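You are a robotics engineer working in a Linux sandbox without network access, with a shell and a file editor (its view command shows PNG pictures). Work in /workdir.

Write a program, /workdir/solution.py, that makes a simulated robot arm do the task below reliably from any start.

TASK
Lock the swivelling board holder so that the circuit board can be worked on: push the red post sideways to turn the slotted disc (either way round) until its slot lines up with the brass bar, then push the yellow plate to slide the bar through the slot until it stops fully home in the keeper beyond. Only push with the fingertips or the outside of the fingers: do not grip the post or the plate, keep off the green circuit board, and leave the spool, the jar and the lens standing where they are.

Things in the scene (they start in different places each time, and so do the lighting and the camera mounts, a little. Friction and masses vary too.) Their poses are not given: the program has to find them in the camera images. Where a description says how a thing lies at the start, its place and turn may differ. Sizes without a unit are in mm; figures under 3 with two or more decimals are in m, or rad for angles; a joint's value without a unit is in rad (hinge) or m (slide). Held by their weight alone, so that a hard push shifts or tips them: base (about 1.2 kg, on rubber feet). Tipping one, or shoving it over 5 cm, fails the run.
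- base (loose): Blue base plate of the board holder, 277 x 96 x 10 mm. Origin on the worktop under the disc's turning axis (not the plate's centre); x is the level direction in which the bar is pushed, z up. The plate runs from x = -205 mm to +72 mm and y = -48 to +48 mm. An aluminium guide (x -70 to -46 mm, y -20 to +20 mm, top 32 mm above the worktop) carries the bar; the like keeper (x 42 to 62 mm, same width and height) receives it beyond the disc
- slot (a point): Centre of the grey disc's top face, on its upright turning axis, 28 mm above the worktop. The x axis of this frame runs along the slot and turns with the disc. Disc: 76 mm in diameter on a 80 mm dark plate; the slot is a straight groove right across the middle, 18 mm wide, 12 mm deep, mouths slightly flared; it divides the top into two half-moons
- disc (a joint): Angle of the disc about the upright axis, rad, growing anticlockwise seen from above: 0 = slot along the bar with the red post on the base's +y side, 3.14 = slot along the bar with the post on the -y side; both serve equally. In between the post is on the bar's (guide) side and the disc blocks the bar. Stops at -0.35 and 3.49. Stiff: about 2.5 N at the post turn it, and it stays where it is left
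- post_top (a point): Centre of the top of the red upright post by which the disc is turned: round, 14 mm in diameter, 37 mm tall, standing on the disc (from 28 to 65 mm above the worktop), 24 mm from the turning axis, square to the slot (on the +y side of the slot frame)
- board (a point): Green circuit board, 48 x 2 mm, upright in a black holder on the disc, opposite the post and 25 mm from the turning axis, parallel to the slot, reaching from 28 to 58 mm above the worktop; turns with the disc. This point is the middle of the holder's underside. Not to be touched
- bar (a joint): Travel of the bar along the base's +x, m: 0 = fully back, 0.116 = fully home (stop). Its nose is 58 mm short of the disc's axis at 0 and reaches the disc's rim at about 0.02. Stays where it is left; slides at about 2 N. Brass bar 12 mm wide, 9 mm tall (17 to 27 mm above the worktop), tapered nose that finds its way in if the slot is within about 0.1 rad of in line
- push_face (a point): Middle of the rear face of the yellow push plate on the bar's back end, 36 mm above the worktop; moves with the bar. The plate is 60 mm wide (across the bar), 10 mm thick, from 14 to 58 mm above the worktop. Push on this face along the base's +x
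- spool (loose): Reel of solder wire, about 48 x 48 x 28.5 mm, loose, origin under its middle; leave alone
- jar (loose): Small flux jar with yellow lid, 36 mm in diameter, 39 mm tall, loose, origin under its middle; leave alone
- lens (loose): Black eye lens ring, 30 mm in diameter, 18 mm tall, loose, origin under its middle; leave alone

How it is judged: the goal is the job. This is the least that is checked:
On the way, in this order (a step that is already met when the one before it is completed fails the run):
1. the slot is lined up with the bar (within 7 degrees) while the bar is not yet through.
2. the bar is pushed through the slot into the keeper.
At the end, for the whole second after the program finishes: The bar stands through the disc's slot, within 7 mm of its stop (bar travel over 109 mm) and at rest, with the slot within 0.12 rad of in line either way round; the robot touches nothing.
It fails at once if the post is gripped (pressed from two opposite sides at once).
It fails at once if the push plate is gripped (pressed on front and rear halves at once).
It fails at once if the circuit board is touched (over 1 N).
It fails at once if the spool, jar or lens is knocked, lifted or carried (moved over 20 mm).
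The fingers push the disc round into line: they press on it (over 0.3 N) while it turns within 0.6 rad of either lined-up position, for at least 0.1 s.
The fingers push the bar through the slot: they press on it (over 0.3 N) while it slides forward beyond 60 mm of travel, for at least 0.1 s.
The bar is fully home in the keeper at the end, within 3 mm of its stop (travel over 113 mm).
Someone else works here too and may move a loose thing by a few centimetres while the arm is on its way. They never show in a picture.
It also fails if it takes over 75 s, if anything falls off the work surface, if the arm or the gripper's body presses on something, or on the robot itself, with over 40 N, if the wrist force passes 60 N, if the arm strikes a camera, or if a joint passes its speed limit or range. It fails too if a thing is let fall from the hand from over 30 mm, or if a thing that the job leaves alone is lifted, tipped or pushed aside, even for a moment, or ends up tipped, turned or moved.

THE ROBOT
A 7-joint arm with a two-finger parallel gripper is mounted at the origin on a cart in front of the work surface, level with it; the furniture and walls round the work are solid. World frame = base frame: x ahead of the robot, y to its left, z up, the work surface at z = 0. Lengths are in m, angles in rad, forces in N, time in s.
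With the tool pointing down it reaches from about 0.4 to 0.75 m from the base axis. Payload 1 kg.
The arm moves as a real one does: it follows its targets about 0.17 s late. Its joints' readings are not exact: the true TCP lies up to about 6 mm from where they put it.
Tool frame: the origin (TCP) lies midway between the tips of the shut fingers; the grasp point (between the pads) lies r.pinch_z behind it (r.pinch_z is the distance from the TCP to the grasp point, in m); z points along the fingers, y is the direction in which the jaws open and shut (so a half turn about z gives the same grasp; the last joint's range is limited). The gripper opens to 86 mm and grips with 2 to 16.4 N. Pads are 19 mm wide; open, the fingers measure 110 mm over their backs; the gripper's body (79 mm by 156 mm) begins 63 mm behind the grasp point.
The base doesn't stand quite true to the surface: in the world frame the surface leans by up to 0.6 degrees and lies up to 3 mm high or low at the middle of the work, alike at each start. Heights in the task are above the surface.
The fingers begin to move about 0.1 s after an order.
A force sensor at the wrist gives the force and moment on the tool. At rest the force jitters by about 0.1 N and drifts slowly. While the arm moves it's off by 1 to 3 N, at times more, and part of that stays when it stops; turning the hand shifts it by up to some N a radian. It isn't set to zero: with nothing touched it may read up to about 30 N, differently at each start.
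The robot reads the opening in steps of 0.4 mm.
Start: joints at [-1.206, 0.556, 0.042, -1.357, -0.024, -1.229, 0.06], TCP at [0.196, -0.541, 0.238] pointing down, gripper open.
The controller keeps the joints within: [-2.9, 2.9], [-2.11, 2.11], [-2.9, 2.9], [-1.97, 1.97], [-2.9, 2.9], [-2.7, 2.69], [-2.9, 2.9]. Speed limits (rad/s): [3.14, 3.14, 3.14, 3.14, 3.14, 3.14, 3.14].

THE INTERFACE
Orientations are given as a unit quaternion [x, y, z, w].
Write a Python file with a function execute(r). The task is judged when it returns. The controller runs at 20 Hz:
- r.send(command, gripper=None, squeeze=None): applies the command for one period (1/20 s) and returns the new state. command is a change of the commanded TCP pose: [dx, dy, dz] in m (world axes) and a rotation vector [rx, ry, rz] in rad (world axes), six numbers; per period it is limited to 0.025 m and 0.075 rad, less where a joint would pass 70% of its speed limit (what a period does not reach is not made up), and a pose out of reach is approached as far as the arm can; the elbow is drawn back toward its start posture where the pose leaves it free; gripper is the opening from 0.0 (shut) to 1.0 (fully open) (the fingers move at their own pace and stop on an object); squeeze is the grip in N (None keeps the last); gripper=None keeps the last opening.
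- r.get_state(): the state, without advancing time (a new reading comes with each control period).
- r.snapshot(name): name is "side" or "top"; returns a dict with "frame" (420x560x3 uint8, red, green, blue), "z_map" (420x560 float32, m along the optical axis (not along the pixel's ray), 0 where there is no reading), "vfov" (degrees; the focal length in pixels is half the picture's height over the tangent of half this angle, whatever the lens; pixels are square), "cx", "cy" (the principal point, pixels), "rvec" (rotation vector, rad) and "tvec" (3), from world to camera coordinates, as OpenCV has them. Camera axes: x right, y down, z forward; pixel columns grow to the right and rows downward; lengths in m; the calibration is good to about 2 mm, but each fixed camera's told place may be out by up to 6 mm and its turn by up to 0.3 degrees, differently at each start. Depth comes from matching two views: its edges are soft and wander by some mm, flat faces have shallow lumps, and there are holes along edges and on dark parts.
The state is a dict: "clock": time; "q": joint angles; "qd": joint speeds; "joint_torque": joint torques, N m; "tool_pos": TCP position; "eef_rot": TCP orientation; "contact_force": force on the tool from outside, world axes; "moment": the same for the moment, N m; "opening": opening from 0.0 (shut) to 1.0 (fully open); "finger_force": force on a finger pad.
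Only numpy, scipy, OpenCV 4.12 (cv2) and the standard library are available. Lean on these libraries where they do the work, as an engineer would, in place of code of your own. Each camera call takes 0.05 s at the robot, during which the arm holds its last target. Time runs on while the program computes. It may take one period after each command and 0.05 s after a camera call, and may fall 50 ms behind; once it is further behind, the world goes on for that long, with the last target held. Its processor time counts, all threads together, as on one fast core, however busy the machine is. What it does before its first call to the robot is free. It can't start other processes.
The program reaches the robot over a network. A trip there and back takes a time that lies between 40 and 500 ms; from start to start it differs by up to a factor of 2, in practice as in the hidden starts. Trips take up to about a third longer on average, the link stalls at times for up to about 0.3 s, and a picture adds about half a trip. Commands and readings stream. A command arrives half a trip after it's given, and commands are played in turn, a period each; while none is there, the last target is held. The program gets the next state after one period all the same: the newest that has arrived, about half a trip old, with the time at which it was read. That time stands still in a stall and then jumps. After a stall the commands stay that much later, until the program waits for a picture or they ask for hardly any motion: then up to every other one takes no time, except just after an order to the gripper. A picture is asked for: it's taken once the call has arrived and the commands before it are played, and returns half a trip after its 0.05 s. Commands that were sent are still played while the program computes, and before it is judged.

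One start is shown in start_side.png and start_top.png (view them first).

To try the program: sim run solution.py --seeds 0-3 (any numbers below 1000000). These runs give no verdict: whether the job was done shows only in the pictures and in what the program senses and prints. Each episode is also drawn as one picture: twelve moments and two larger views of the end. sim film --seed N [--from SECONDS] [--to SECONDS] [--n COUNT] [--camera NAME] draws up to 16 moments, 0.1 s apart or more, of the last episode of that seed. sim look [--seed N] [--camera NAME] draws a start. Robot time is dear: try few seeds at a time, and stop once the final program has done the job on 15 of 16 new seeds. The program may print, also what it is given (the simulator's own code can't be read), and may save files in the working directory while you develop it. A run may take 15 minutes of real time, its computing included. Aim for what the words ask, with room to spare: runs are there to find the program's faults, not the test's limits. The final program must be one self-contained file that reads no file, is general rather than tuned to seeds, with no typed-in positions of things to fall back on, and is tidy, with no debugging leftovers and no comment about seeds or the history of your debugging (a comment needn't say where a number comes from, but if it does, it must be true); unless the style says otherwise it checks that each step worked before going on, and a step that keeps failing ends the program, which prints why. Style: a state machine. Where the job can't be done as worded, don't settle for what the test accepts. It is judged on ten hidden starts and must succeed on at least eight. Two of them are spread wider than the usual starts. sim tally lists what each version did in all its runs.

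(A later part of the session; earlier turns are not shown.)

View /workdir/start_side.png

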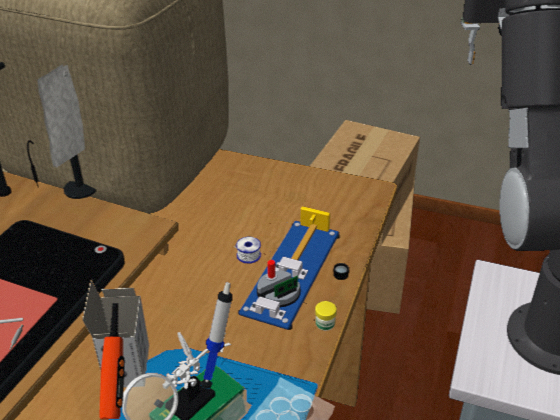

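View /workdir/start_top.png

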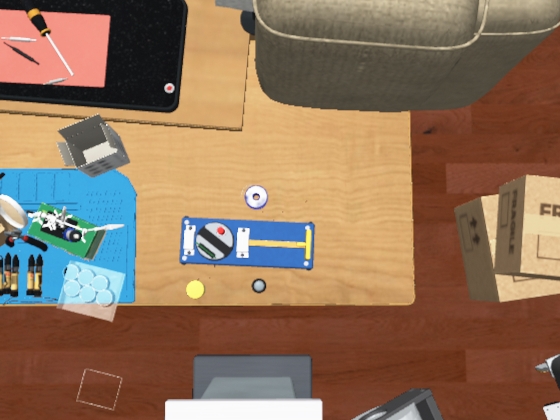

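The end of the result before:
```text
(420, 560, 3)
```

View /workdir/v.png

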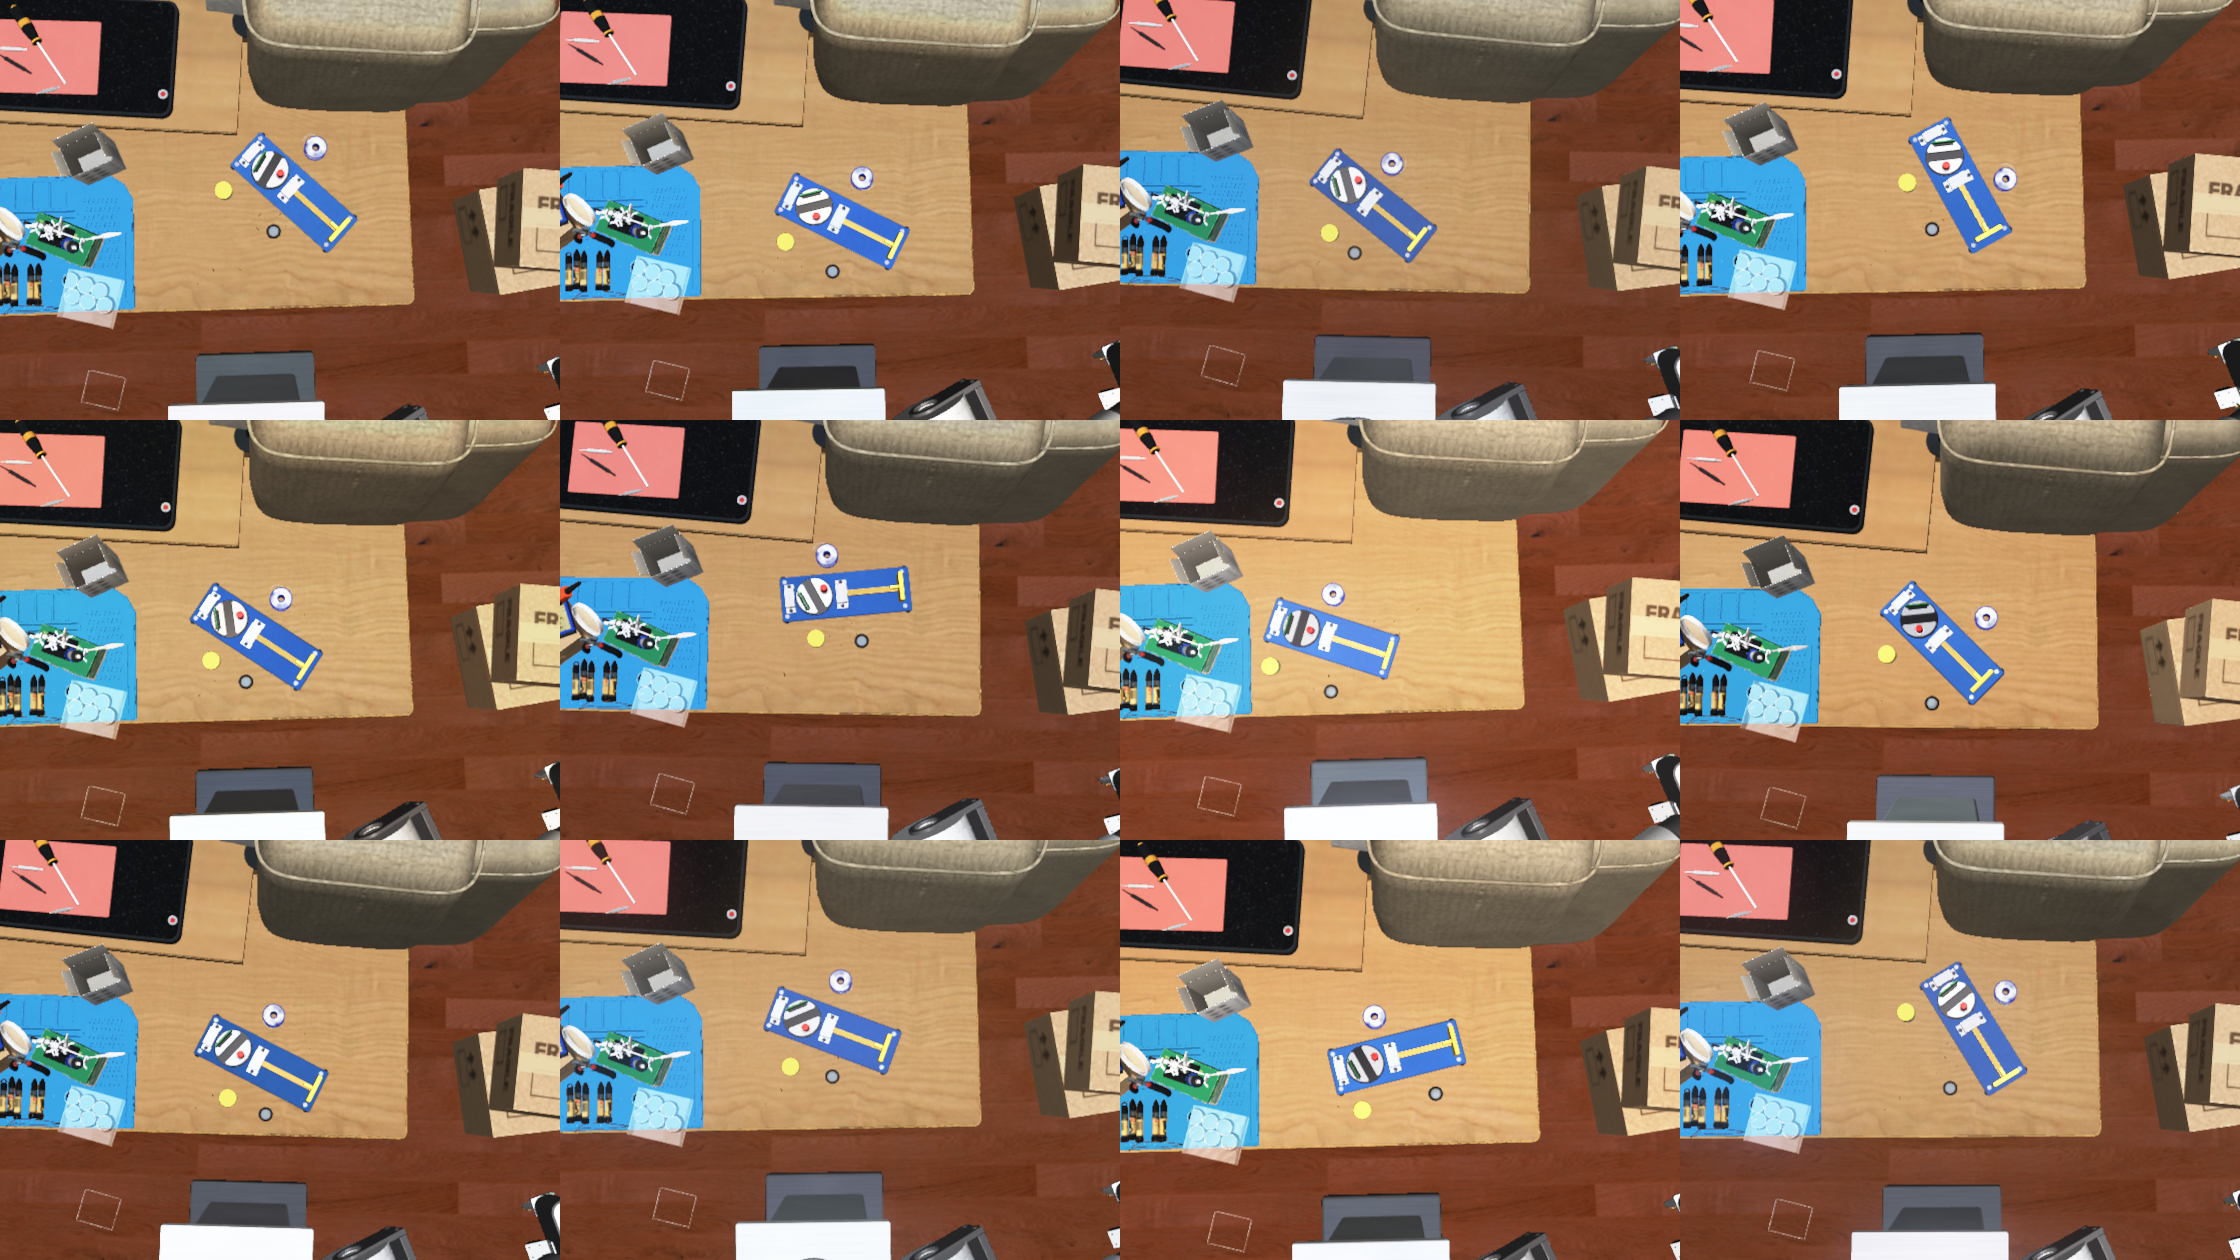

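```bash
cd /workdir; cat > v2.py <<'E'
import pickle,glob,cv2,numpy as np
rows=[]
for fn in sorted(glob.glob('data/*.pkl')):
    o=pickle.load(open(fn,'rb')); row=[]
    for n,d in o[:2]:
        im=d['frame']; hsv=cv2.cvtColor(im,cv2.COLOR_RGB2HSV)
        m=cv2.inRange(hsv,(105,110,50),(122,255,255))
        k,l,st,c=cv2.connectedComponentsWithStats(m); i=1+np.argmax(st[1:,4]); print(n,np.sort(st[1:,4])[::-1][:3],np.percentile(hsv[l==i],[5,50,95],axis=0).tolist())
        x,y=c[i].astype(int)
        row.append(cv2.resize(im[y-80:y+70,x-95:x+85,::-1],None,fx=5,fy=5,interpolation=cv2.INTER_CUBIC))
    print('noise',np.std(o[0][1]['frame'].astype(float)-o[2][1]['frame']))
    rows.append(np.hstack(row))
cv2.imwrite('v.png',np.vstack([rows[0],rows[3]]))
E
python3 v2.py
```

View /workdir/v.png

```text
top [3416   56   13] [[108.0, 149.0, 178.0], [108.0, 178.0, 218.0], [109.0, 179.0, 222.0]]
side [1554  591  390] [[107.0, 165.65, 99.0], [107.0, 192.0, 164.0], [109.0, 200.0, 171.0]]
noise 0.9641398782968431
top [3322  132   52] [[108.0, 147.0, 194.0], [109.0, 177.0, 235.0], [110.0, 180.0, 238.0]]
side [1814  603  388] [[108.0, 145.0, 101.65], [109.0, 198.0, 159.0], [111.0, 207.0, 166.0]]
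noise 0.7421409960539305
top [3273   91   48] [[110.0, 149.0, 168.60000000000002], [110.0, 182.0, 203.0], [111.0, 183.0, 209.0]]
side [1920  388  364] [[108.0, 152.95, 102.0], [109.0, 199.0, 142.0], [111.0, 209.0, 149.0]]
noise 0.9932305358909759
top [3467  128   61] [[107.0, 139.0, 188.0], [108.0, 171.0, 228.0], [109.0, 173.0, 234.0]]
side [1911  410  241] [[108.0, 145.5, 98.0], [109.0, 197.0, 160.0], [111.0, 206.0, 166.0]]
noise 0.6924642957679426
```

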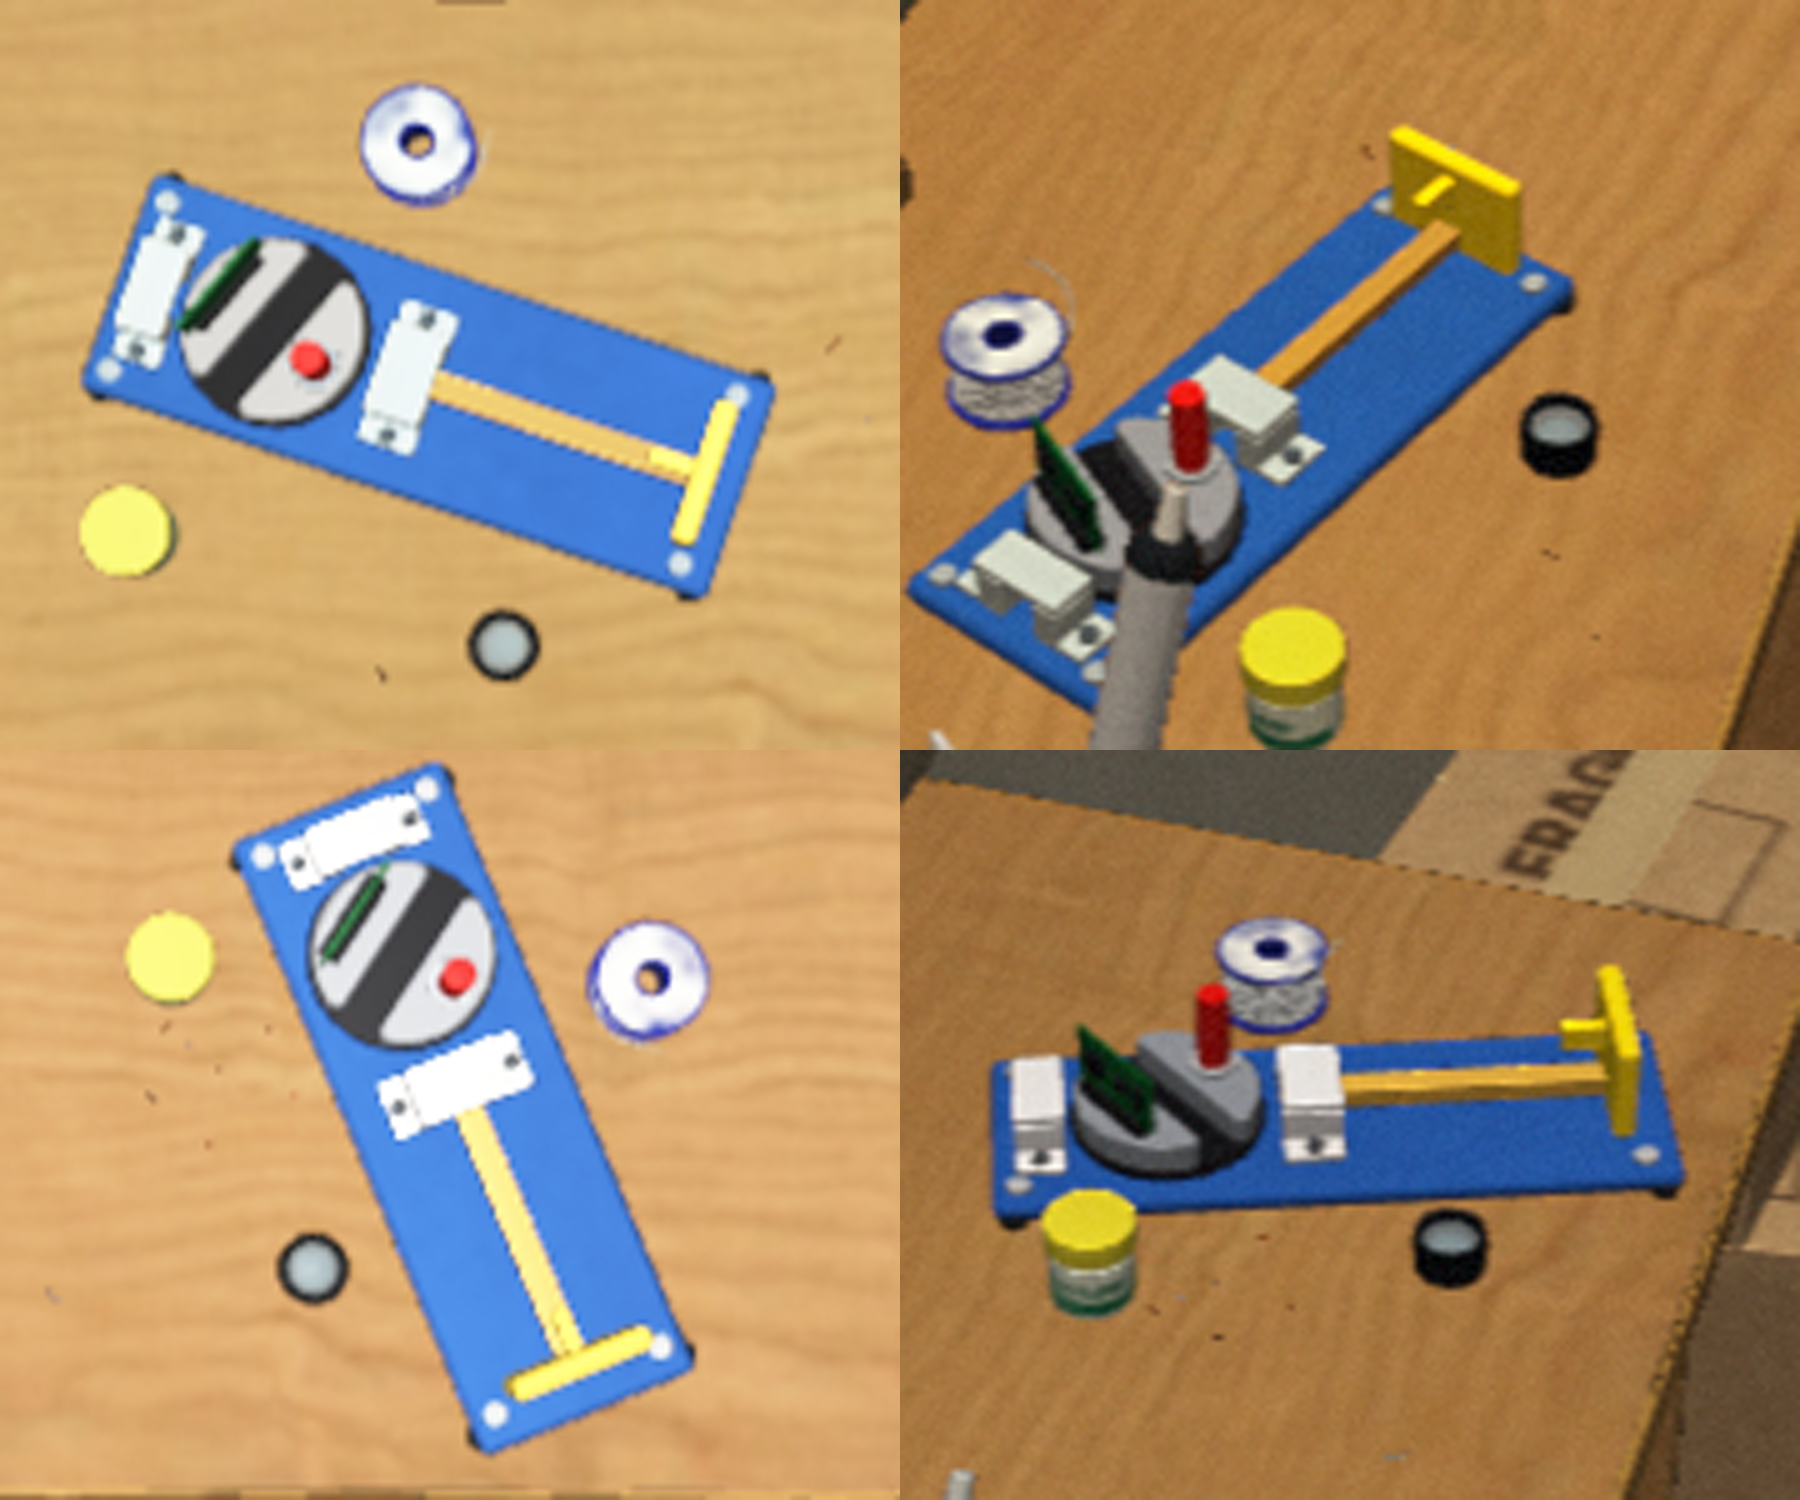

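```bash
cd /workdir; cat > per.py <<'E'
import cv2
import numpy as np
from scipy.ndimage import map_coordinates
from scipy.optimize import least_squares
from scipy.spatial.transform import Rotation

PLATE_X, PLATE_Y, PLATE_TOP = (-0.205, 0.072), 0.048, 0.010
DISC_TOP = 0.028
POST_ARM, POST_RADIUS, POST_TOP = 0.024, 0.007, 0.065

class Failure(Exception): pass

class View:
    def __init__(self, shot):
        self.rgb = shot["frame"]
        self.hsv = cv2.cvtColor(self.rgb, cv2.COLOR_RGB2HSV)
        self.focal = self.rgb.shape[0] / 2 / np.tan(np.radians(shot["vfov"]) / 2)
        self.centre = np.array([shot["cx"], shot["cy"]])
        self.rot = Rotation.from_rotvec(shot["rvec"]).as_matrix()
        self.eye = -self.rot.T @ shot["tvec"]
    def project(self, points):
        p = (points - self.eye) @ self.rot.T
        return self.focal * p[..., :2] / p[..., 2:] + self.centre
    def lift(self, pixels, z):
        xy = (pixels - self.centre) / self.focal
        rays = np.concatenate([xy, np.ones_like(xy[..., :1])], -1) @ self.rot
        return self.eye + rays * (z - self.eye[2]) / rays[..., 2:]
    def sample(self, image, points):
        uv = self.project(points)
        return map_coordinates(image, [uv[..., 1], uv[..., 0]], order=1, mode="nearest")

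def to_world(pose, p):
    p=np.asarray(p,float)
    return p @ Rotation.from_rotvec([0,0,pose[3]]).as_matrix().T + pose[:3]
def to_local(pose,p):
    return (p-pose[:3]) @ Rotation.from_rotvec([0,0,pose[3]]).as_matrix()

def rough(view):
    m=cv2.inRange(view.hsv,(105,110,50),(122,255,255))
    m=cv2.morphologyEx(m,cv2.MORPH_OPEN,np.ones((2,2),'u1'),anchor=(0,0)) if 0 else m
    cs,_=cv2.findContours(m,cv2.RETR_EXTERNAL,cv2.CHAIN_APPROX_NONE)
    c=max(cs,key=cv2.contourArea)
    P=view.lift(c[:,0].astype(float),PLATE_TOP)
    ctr,size,ang=cv2.minAreaRect(P[:,:2].astype('f4'))
    yaw=np.radians(ang)+(np.pi/2 if size[0]<size[1] else 0)
    red=(cv2.inRange(view.hsv,(0,150,120),(5,255,255))|cv2.inRange(view.hsv,(174,150,120),(180,255,255)))
    inside=cv2.fillConvexPoly(np.zeros_like(m),cv2.convexHull(c),255)
    uv=np.argwhere(red&inside)[:,::-1].mean(0)
    post=view.lift(uv,0.06)
    if (post[:2]-ctr)@[np.cos(yaw),np.sin(yaw)]<0: yaw+=np.pi
    yaw=(yaw+np.pi)%(2*np.pi)-np.pi
    o=np.array(ctr)+0.0665*np.array([np.cos(yaw),np.sin(yaw)])
    return np.r_[o,0,yaw],post,size
if __name__=='__main__':
    import glob,pickle
    for fn in sorted(glob.glob('data/*.pkl')):
        v=View(pickle.load(open(fn,'rb'))[0][1]); pose,post,size=rough(v); l=to_local(pose,post)
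        print(pose,size,l,np.hypot(*l[:2]),np.arctan2(-l[0],l[1]))
E
python3 per.py
(sed '/^if __name__/,$d' per.py; cat <<'E'
import pickle
def down(yaw): return Rotation.from_rotvec([0,0,yaw])*Rotation.from_rotvec([np.pi,0,0])
def execute(r):
    log=[];pics=[]
    s=r.get_state(); cp=s['tool_pos'].copy(); cr=Rotation.from_quat(s['eef_rot'])
    def send(d,**k):
        s=r.send(d,**k); log.append((cp.copy(),s)); return s
    def move(p,rot,v=0.25,stop=None):
        nonlocal cp,cr
        dp=p-cp; dr=(rot*cr.inv()).as_rotvec()
        n=int(max(np.linalg.norm(dp)/v,np.linalg.norm(dr)/0.8)*20*(1 if stop else 1.5))+2
        t=np.linspace(0,1,n+1); t=t if stop else t*t*(3-2*t)
        for w in np.diff(t):
            cp=cp+dp*w; cr=Rotation.from_rotvec(dr*w)*cr
            s=send(np.r_[dp*w,dr*w],gripper=0.0)
            if stop and stop(s): break
    def wait(t):
        for i in range(int(t*20)): s=send(np.zeros(6))
        return s
    def pic(tag):
        s=wait(0.8); pics.append((tag,s,r.snapshot('top'),r.snapshot('side')))
        print(tag,s['clock'],'err',(s['tool_pos']-cp).round(4),(Rotation.from_quat(s['eef_rot'])*cr.inv()).as_rotvec().round(3),s['q'].round(2),s['contact_force'].round(1))
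    pic('start')
    pose,post,_=rough(View(pics[0][2])); print(pose)
    p=to_world(pose,[-0.11,0.0,0.12])
    move(p+[0,0,0.05],down(0));move(p,down(0)); pic('yaw0')
    move(p,down(-np.pi/2)); pic('yaw-90')
    move(p,Rotation.from_rotvec([0.6,0,0])*down(-np.pi/2)); pic('tilt')
    move(p+[0,-0.2,0],down(0)); pic('away')
    move(p,down(pose[3]-np.pi/2))
    pose,post,_=rough(View(pics[-1][2])); print(pose)
    p=to_world(pose,[-0.058,0.0,0.10]);move(p,cr)
    p=to_world(pose,[-0.13,0.03,0.10]);move(p,cr)
    move(p-[0,0,0.07],cr,0.1); pic('low')
    f0=wait(0.2)['contact_force']
    move(p-[0,0,0.105],cr,0.008,stop=lambda s:s['contact_force'][2]-f0[2]>4); pic('touch')
    move(p,cr,0.1); pic('up')
    pickle.dump((log,pics),open('exp1.pkl','wb'))
E
) > exp1.py; sim run exp1.py --seeds 1
```

```text
[0.56250857 0.10931691 0.         1.22344196] (0.2745886445045471, 0.09662263095378876) [-0.02326772  0.00827775  0.06      ] 0.024696310061146056 1.228998252475405
[ 0.55042758 -0.01057114  0.          1.51859797] (0.2750120162963867, 0.09610707312822342) [-0.01743564  0.01779567  0.06      ] 0.02491360297999532 0.7751795077091206
[ 0.59248069 -0.01562413  0.          0.94326376] (0.2750394344329834, 0.09629607200622559) [-0.02431795 -0.00517571  0.06      ] 0.024862633245576273 1.7805020191953653
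[ 0.56946925 -0.13646447  0.          0.38940156] (0.2747539281845093, 0.0959882140159607) [-0.01969891 -0.01334173  0.06      ] 0.02379177574668195 2.1661125202763403
seed 1: ran (29.88 s, 0.07 s of it while the program computed)
  peaks (forces smoothed over 0.04 s; joint_speed as a share of its limit): {'wrist_N': 15.74, 'joint_speed': 0.23}
  printed:
    start 0.7667 err [0.0001 0.     0.    ] [ 0. -0.  0.] [-1.21  0.56  0.04 -1.37 -0.02 -1.23  0.06] [  2.  -11.1  -5.2]
    [0.56250857 0.10931691 0.         1.22344196]
    yaw0 6.1917 err [-0.0021 -0.0038  0.002 ] [-0.002 -0.005 -0.   ] [-0.03  0.57  0.12 -1.72 -0.09 -0.86  0.13] [  2.1 -10.2  -5.2]
    yaw-90 10.3167 err [ 0.0003 -0.0039  0.003 ] [-0.009  0.002 -0.001] [ 0.18  0.65 -0.19 -1.61  0.14 -0.9   1.51] [  1.9 -11.6  -5.2]
    tilt 12.6333 err [ 0.0006 -0.0029  0.0036] [-0.006  0.001  0.001] [-0.4   0.68  0.18 -1.59  0.52 -1.1   1.03] [  1.5 -11.6  -5.2]
    away 16.95 err [-0.0002 -0.0036  0.0048] [-0.003 -0.01   0.   ] [-0.41  0.62  0.15 -1.6  -0.11 -0.92 -0.23] [  2.  -10.5  -4.9]
    [0.56250857 0.10931691 0.         1.22344196]
    low 21.4667 err [-0.0004 -0.0041  0.0028] [-0.005 -0.007 -0.001] [ 0.07  0.7  -0.05 -1.84  0.04 -0.6   0.35] [  2.2 -10.8  -5.1]
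    touch 25.5917 err [ 0.0004 -0.0038  0.0057] [-0.005 -0.008 -0.   ] [ 0.08  0.74 -0.06 -1.83  0.07 -0.56  0.33] [-0.6 -9.  10.4]
    up 28.1667 err [ 0.0001 -0.0038  0.003 ] [-0.005 -0.007 -0.001] [ 0.09  0.58 -0.08 -1.78  0.05 -0.77  0.34] [  2.3 -10.6  -5.2]
seed 1 drawn, picture: /workdir/pics/film_5_1.png
1 run
```

```bash
cd /workdir; cat > v3.py <<'E'
from per import *
import pickle
log,pics=pickle.load(open('exp1.pkl','rb'))
rows=[];z=[]
for tag,s,t,sd in pics[1:7]:
    rows.append(np.vstack([t['frame'],sd['frame']]))
    v=View(sd);uv=v.project(s['tool_pos']);x,y=uv.astype(int)
    c=cv2.resize(sd['frame'][y-60:y+25,x-40:x+40],None,fx=7,fy=7,interpolation=cv2.INTER_CUBIC)
    cv2.circle(c,tuple(((uv-[x-40,y-60]+.5)*7).astype(int).tolist()),3,(0,255,0),-1); z.append(c)
cv2.imwrite('v.png',np.hstack(rows[:4])[...,::-1]);cv2.imwrite('v2.png',np.vstack([np.hstack(z[:3]),np.hstack(z[3:])])[...,::-1])
for c,s in log:
    if 21.5<s['clock']<26 : print(round(s['clock'],2),(c*1000).round(1),(s['tool_pos']*1000).round(1),s['contact_force'].round(2))
E
python3 v3.py
```

View /workdir/v.png

View /workdir/v2.png

```text
21.84 [490.   -2.7  30. ] [489.3  -6.5  32.7] [  2.17 -10.63  -5.02]
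21.89 [490.   -2.7  30. ] [489.3  -6.5  32.7] [  2.31 -10.72  -5.13]
21.94 [490.   -2.7  30. ] [489.3  -6.5  32.7] [  2.3 -10.8  -5. ]
21.99 [490.   -2.7  30. ] [489.3  -6.5  32.7] [  2.31 -10.74  -4.94]
22.04 [490.   -2.7  29.6] [489.3  -6.5  32.7] [  2.44 -10.64  -5.06]
22.09 [490.   -2.7  29.2] [489.2  -6.5  32.6] [  2.34 -10.63  -5.01]
22.14 [490.   -2.7  28.8] [489.2  -6.5  32.6] [  2.44 -10.56  -5.11]
22.19 [490.   -2.7  28.4] [489.1  -6.5  32.5] [  2.43 -10.59  -5.01]
22.24 [490.   -2.7  28. ] [488.9  -6.5  32.3] [  2.33 -10.7   -4.98]
22.29 [490.   -2.7  27.6] [489.2  -6.5  32.1] [  2.54 -10.76  -4.88]
22.34 [490.   -2.7  27.2] [489.3  -6.5  31.9] [  2.37 -10.74  -4.81]
22.39 [490.   -2.7  26.9] [489.4  -6.4  31.5] [  2.38 -10.66  -4.93]
22.44 [490.   -2.7  26.5] [489.6  -6.5  31.2] [  2.56 -10.75  -4.86]
22.49 [490.   -2.7  26.1] [489.7  -6.5  30.8] [  2.24 -10.86  -4.67]
22.54 [490.   -2.7  25.7] [489.9  -6.4  30.4] [  2.31 -10.57  -4.82]
22.59 [490.   -2.7  25.3] [489.9  -6.5  30.1] [  2.4  -10.43  -4.62]
22.64 [490.   -2.7  24.9] [490.   -6.4  29.7] [  2.01 -10.88  -4.68]
22.69 [490.   -2.7  24.5] [490.   -6.4  29.3] [  2.39 -10.84  -4.69]
22.74 [490.   -2.7  24.1] [490.1  -6.4  28.9] [  2.3  -10.85  -5.01]
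22.79 [490.   -2.7  23.7] [490.1  -6.4  28.5] [  2.37 -10.6   -4.86]
22.84 [490.   -2.7  23.3] [490.2  -6.4  28.2] [  2.39 -10.47  -4.77]
22.89 [490.   -2.7  22.9] [490.2  -6.5  27.8] [  2.64 -10.34  -4.94]
22.94 [490.   -2.7  22.5] [490.2  -6.4  27.4] [  2.46 -10.31  -4.72]
22.99 [490.   -2.7  22.1] [490.3  -6.4  27. ] [  2.49 -10.5   -4.77]
23.04 [490.   -2.7  21.7] [490.3  -6.4  26.6] [  2.18 -10.44  -4.99]
23.09 [490.   -2.7  21.3] [490.3  -6.4  26.2] [  2.11 -10.18  -5.1 ]
23.14 [490.   -2.7  21. ] [490.4  -6.4  25.8] [  2.2  -10.46  -4.92]
23.19 [490.   -2.7  20.6] [490.4  -6.4  25.5] [  2.41 -10.5   -4.91]
23.24 [490.   -2.7  20.2] [490.4  -6.4  25.1] [  2.36 -10.61  -4.82]
23.29 [490.   -2.7  19.8] [490.5  -6.4  24.7] [  2.42 -10.59  -4.7 ]
23.34 [490.   -2.7  19.4] [490.6  -6.5  24.3] [  1.93 -10.67  -4.9 ]
23.39 [490.   -2.7  19. ] [490.5  -6.4  23.9] [  2.21 -10.7   -4.91]
23.44 [490.   -2.7  18.6] [490.6  -6.4  23.6] [  2.33 -10.67  -5.13]
23.49 [490.   -2.7  18.2] [490.7  -6.4  23.2] [  2.4  -10.93  -5.07]
23.54 [490.   -2.7  17.8] [490.7  -6.4  22.8] [  2.29 -10.43  -4.98]
23.59 [490.   -2.7  17.4] [490.7  -6.4  22.4] [  2.22 -10.51  -4.79]
23.64 [490.   -2.7  17. ] [490.7  -6.4  22. ] [  2.1  -10.58  -5.01]
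23.69 [490.   -2.7  16.6] [490.8  -6.4  21.7] [  2.47 -10.49  -5.11]
23.74 [490.   -2.7  16.2] [490.8  -6.4  21.3] [  2.27 -10.77  -5.1 ]
23.79 [490.   -2.7  15.8] [490.8  -6.4  20.9] [  2.4  -10.77  -4.89]
23.84 [490.   -2.7  15.4] [490.9  -6.4  20.5] [  2.4  -10.88  -5.  ]
23.89 [490.   -2.7  15.1] [490.9  -6.4  20.1] [  2.5  -10.72  -5.03]
23.94 [490.   -2.7  14.7] [490.9  -6.4  19.7] [  2.7  -10.59  -5.12]
23.99 [490.   -2.7  14.3] [491.   -6.4  19.4] [  2.52 -10.22  -5.12]
24.04 [490.   -2.7  13.9] [491.   -6.4  19. ] [  2.42 -10.45  -5.16]
24.09 [490.   -2.7  13.5] [491.1  -6.4  18.6] [  2.25 -10.6   -5.15]
24.14 [490.   -2.7  13.1] [491.1  -6.4  18.2] [  2.09 -10.47  -5.14]
24.19 [490.   -2.7  12.7] [491.1  -6.4  17.8] [  2.17 -10.74  -4.77]
24.24 [490.   -2.7  12.3] [491.1  -6.4  17.4] [  2.24 -10.78  -4.91]
24.29 [490.   -2.7  11.9] [491.2  -6.4  17.1] [  2.35 -10.73  -4.83]
24.34 [490.   -2.7  11.5] [491.2  -6.4  16.7] [  2.34 -11.03  -4.94]
24.39 [490.   -2.7  11.1] [491.2  -6.4  16.3] [  2.   -10.72  -5.13]
24.44 [490.   -2.7  10.7] [491.3  -6.4  15.9] [  2.24 -10.63  -5.08]
24.49 [490.   -2.7  10.3] [491.3  -6.4  15.5] [  2.52 -10.47  -5.18]
24.54 [490.   -2.7   9.9] [491.3  -6.4  15.1] [  2.49 -10.76  -5.26]
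24.59 [490.   -2.7   9.6] [491.1  -6.4  14.7] [  2.22 -10.77  -5.23]
24.64 [490.   -2.7   9.2] [490.6  -6.4  14.1] [  2.32 -10.6   -5.44]
24.69 [490.   -2.7   8.8] [490.5  -6.4  13.8] [  1.98 -10.17  -2.31]
24.74 [490.   -2.7   8.4] [490.5  -6.4  13.8] [  1.85 -10.11  -1.04]
24.79 [490.   -2.7   8. ] [490.5  -6.4  13.7] [ 1.03 -9.87  1.58]
24.84 [490.   -2.7   8. ] [490.5  -6.4  13.7] [ 0.42 -9.72  4.  ]
24.89 [490.   -2.7   8. ] [490.5  -6.5  13.7] [ 0.02 -9.57  5.91]
24.94 [490.   -2.7   8. ] [490.5  -6.4  13.7] [-0.23 -9.29  7.81]
24.99 [490.   -2.7   8. ] [490.5  -6.5  13.7] [-0.47 -9.09  8.74]
25.04 [490.   -2.7   8. ] [490.5  -6.5  13.6] [-0.67 -9.13  9.6 ]
25.09 [490.   -2.7   8. ] [490.5  -6.4  13.6] [-0.48 -9.22  9.86]
25.14 [490.   -2.7   8. ] [490.5  -6.4  13.6] [-0.63 -9.13 10.  ]
25.19 [490.   -2.7   8. ] [490.5  -6.5  13.6] [-0.55 -9.2  10.04]
25.24 [490.   -2.7   8. ] [490.5  -6.4  13.6] [-0.61 -9.11 10.12]
25.29 [490.   -2.7   8. ] [490.5  -6.4  13.6] [-0.56 -9.04 10.2 ]
25.34 [490.   -2.7   8. ] [490.5  -6.5  13.6] [-0.61 -9.04 10.22]
25.39 [490.   -2.7   8. ] [490.5  -6.5  13.6] [-0.78 -9.04 10.29]
25.44 [490.   -2.7   8. ] [490.5  -6.5  13.6] [-0.61 -9.08 10.36]
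25.49 [490.   -2.7   8. ] [490.5  -6.5  13.6] [-0.58 -9.07 10.22]
25.54 [490.   -2.7   8. ] [490.5  -6.4  13.6] [-0.54 -9.13 10.28]
25.59 [490.   -2.7   8. ] [490.5  -6.5  13.6] [-0.6  -8.97 10.37]
25.97 [490.   -2.7   8.3] [490.5  -6.5  13.6] [-0.39 -8.91 10.48]
```

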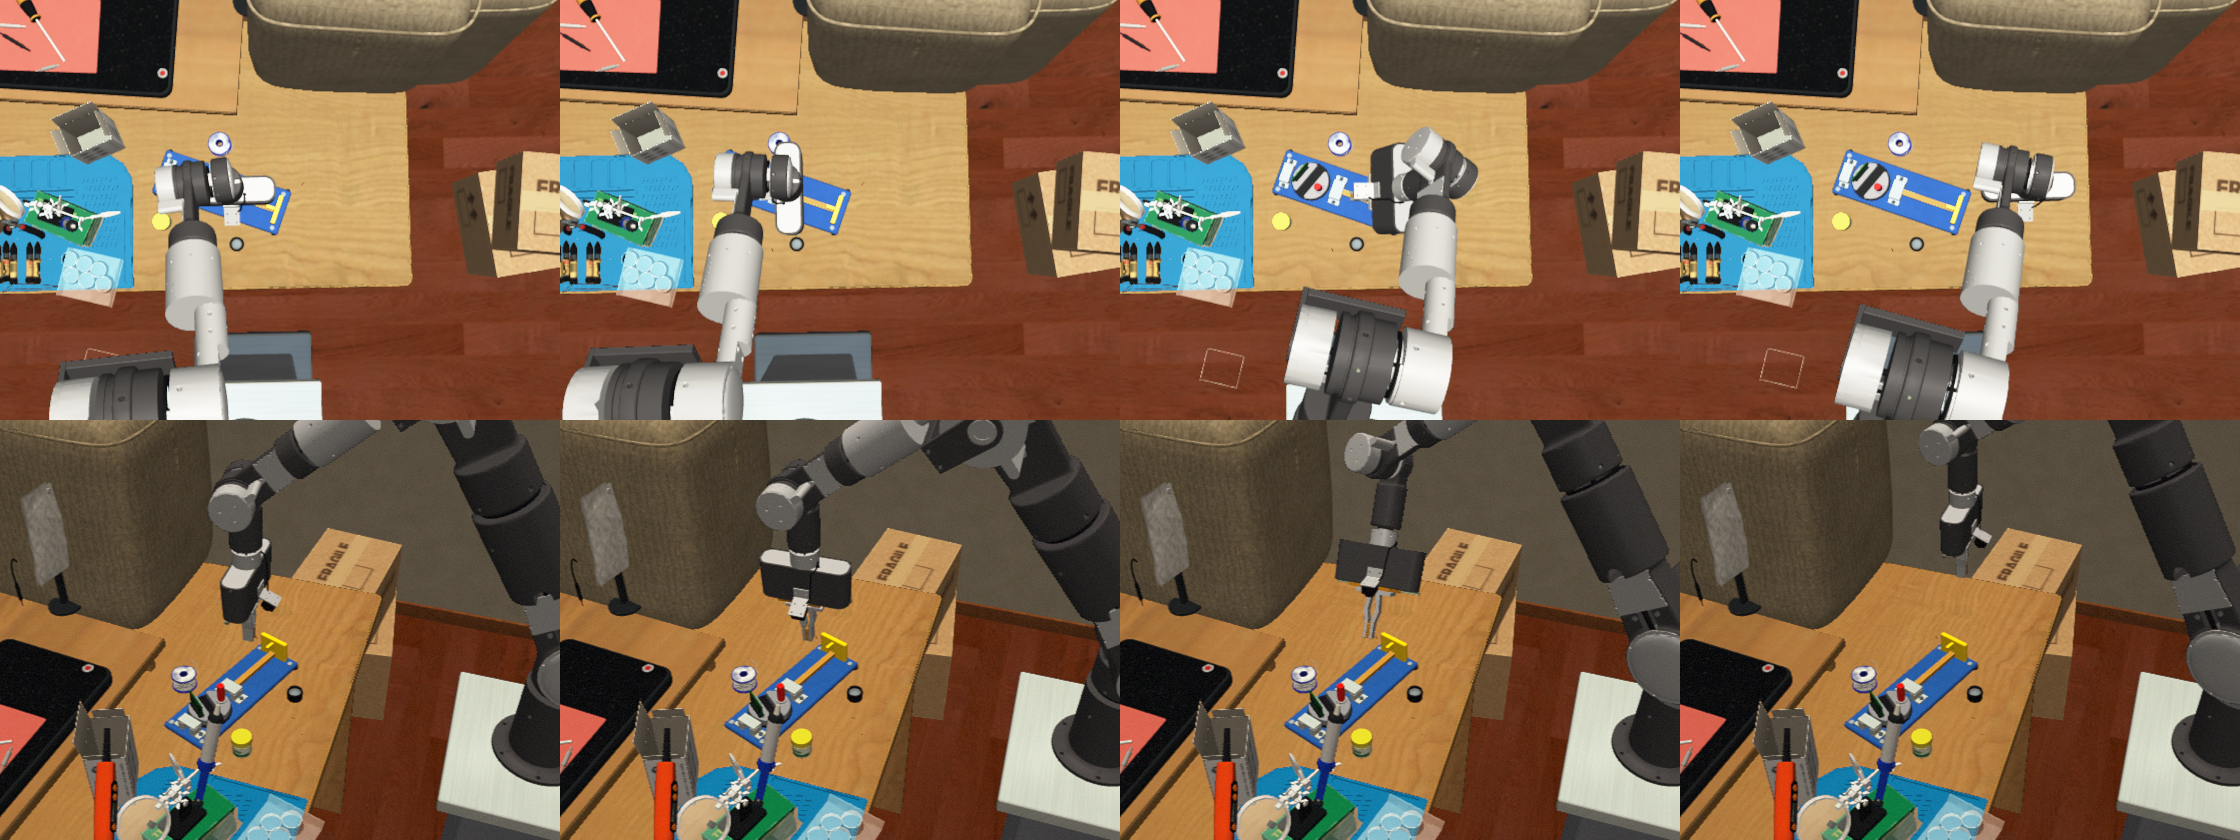

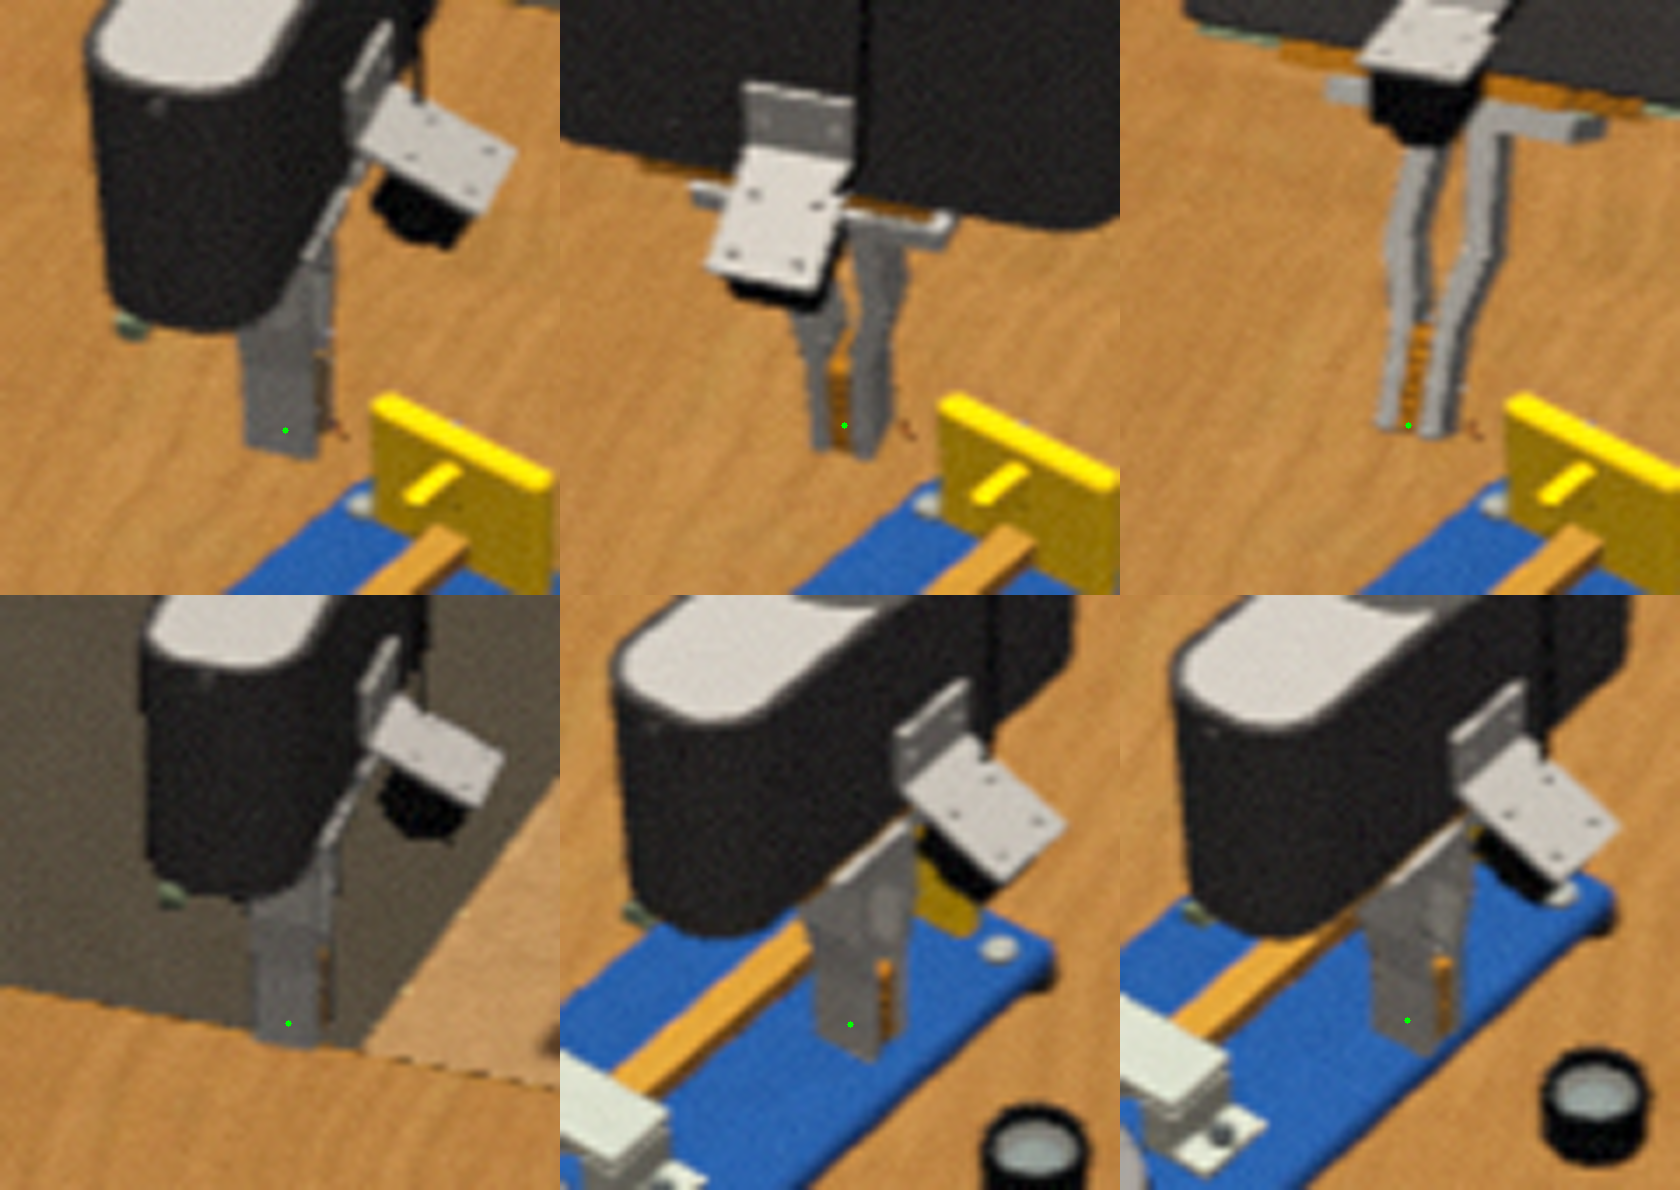

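```bash
cd /workdir; cat > k.py <<'E'
from per import *
import pickle
log,pics=pickle.load(open('exp1.pkl','rb'))
P=np.array([s['tool_pos'] for c,s in log]);Z=Rotation.from_quat([s['eef_rot'] for c,s in log]).as_matrix()[:,:,2];Q=np.array([s['q'] for c,s in log])
def f(x,P,Z,q): 
    L,h,a,b=x; return np.linalg.norm(P-L*Z-[0,0,h],axis=-1)-np.sqrt(a*a+b*b+2*a*b*np.cos(q))
o=least_squares(f,[.3,.2,.45,.4],args=(P,Z,Q[:,3]));print(o.x,np.abs(o.fun).max())
from scipy.optimize import brentq
for z in (.036,.045,.1,.15): print(z,[round(brentq(lambda r:f(o.x,np.array([r,0,z]),np.array([-np.sin(t),0,-np.cos(t)]),-1.97),0.1,.7),3) for t in (0,.1,.2)])
d=pics[0][2];v=View(d);vv,u=np.mgrid[:420,:560];z=d['z_map']
W=np.stack([(u-d['cx'])/v.focal*z,(vv-d['cy'])/v.focal*z,z],-1)@v.rot+v.eye
W=W[z>0]
print('    ',*['%5.2f'%y for y in np.arange(.45,-.6,-.05)])
for x in np.arange(.95,.25,-.05):
    print('%.2f'%x,*['%5d'%(1000*np.percentile(w,98)) if len(w:=W[(abs(W[:,0]-x)<.025)&(abs(W[:,1]-y)<.025),2]) else '    .' for y in np.arange(.45,-.6,-.05)])
print((np.abs(pics[0][3]['frame'].astype(int)-pics[4][3]['frame']).max(2)>40)[230:].sum())
E
python3 k.py
```

```text
[0.26276078 0.29043019 0.46525724 0.31158084] 0.019096302560015044
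0.036 [0.448, 0.422, 0.396]
0.045 [0.448, 0.422, 0.396]
0.1 [0.442, 0.416, 0.391]
0.15 [0.431, 0.405, 0.38]
      0.45  0.40  0.35  0.30  0.25  0.20  0.15  0.10  0.05  0.00 -0.05 -0.10 -0.15 -0.20 -0.25 -0.30 -0.35 -0.40 -0.45 -0.50 -0.55
0.95     .     .     .     .     .     .     .    77    72     .     .     .     .     .     .     .     .     .     .     .   -27
0.90   120   130   109   108   106   107   109    90    79   110     .     .     .     .     .     .     .     .     .   -13   -96
0.85   111   114   111   108   106   108   105    78    79    90     .     .     .     .     .     .     .     .  -127  -306  -740
0.80   110   109   112   110   105   107   103    78    79   313   444   449   448   443     .     .   437    53   -81  -605  -738
0.75   104   106   107   108   106   105   105    77    78    78   434   448   449   452   454   454   448    93  -414  -707  -738
0.70    11    48   142   143   119    77    79    76    76    74     6     6     6     9     7   403   271  -189  -446  -710  -743
0.65    10    53   130   112   124     6     7     9    35    12     4     5     5     6     3     5     2  -200  -360  -625  -743
0.60    14    25   127    91    15    11    44    40    26     7     8     5     6     5     3     2    -1  -171  -368  -659  -745
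0.55   169    75    44    10    11    19    42    49    39    26    27    33     5     5     7     4    -1  -179  -387  -723  -745
0.50   162   166   132   146    66    38    40    18    21    26    50    35     5     5     8     9     2  -217  -383  -620  -747
0.45    61    67    87   221    12    32    39    10    17    20    26     5     5     7     5     4     1  -153  -457  -624  -741
0.40    21    18    26    24    17     7    10     8    10    14     5     5     8     4     6     6     1     .     .  -721  -748
0.35    21    17    26    28    15     8     8     7     7     5     5     5     9     6     7     4     5  -268     .  -723  -746
0.30  -216  -335  -211     8  -444  -711  -705  -700  -703  -688  -663  -683  -251  -713  -263  -254  -615  -701  -712  -723  -749
2075
```

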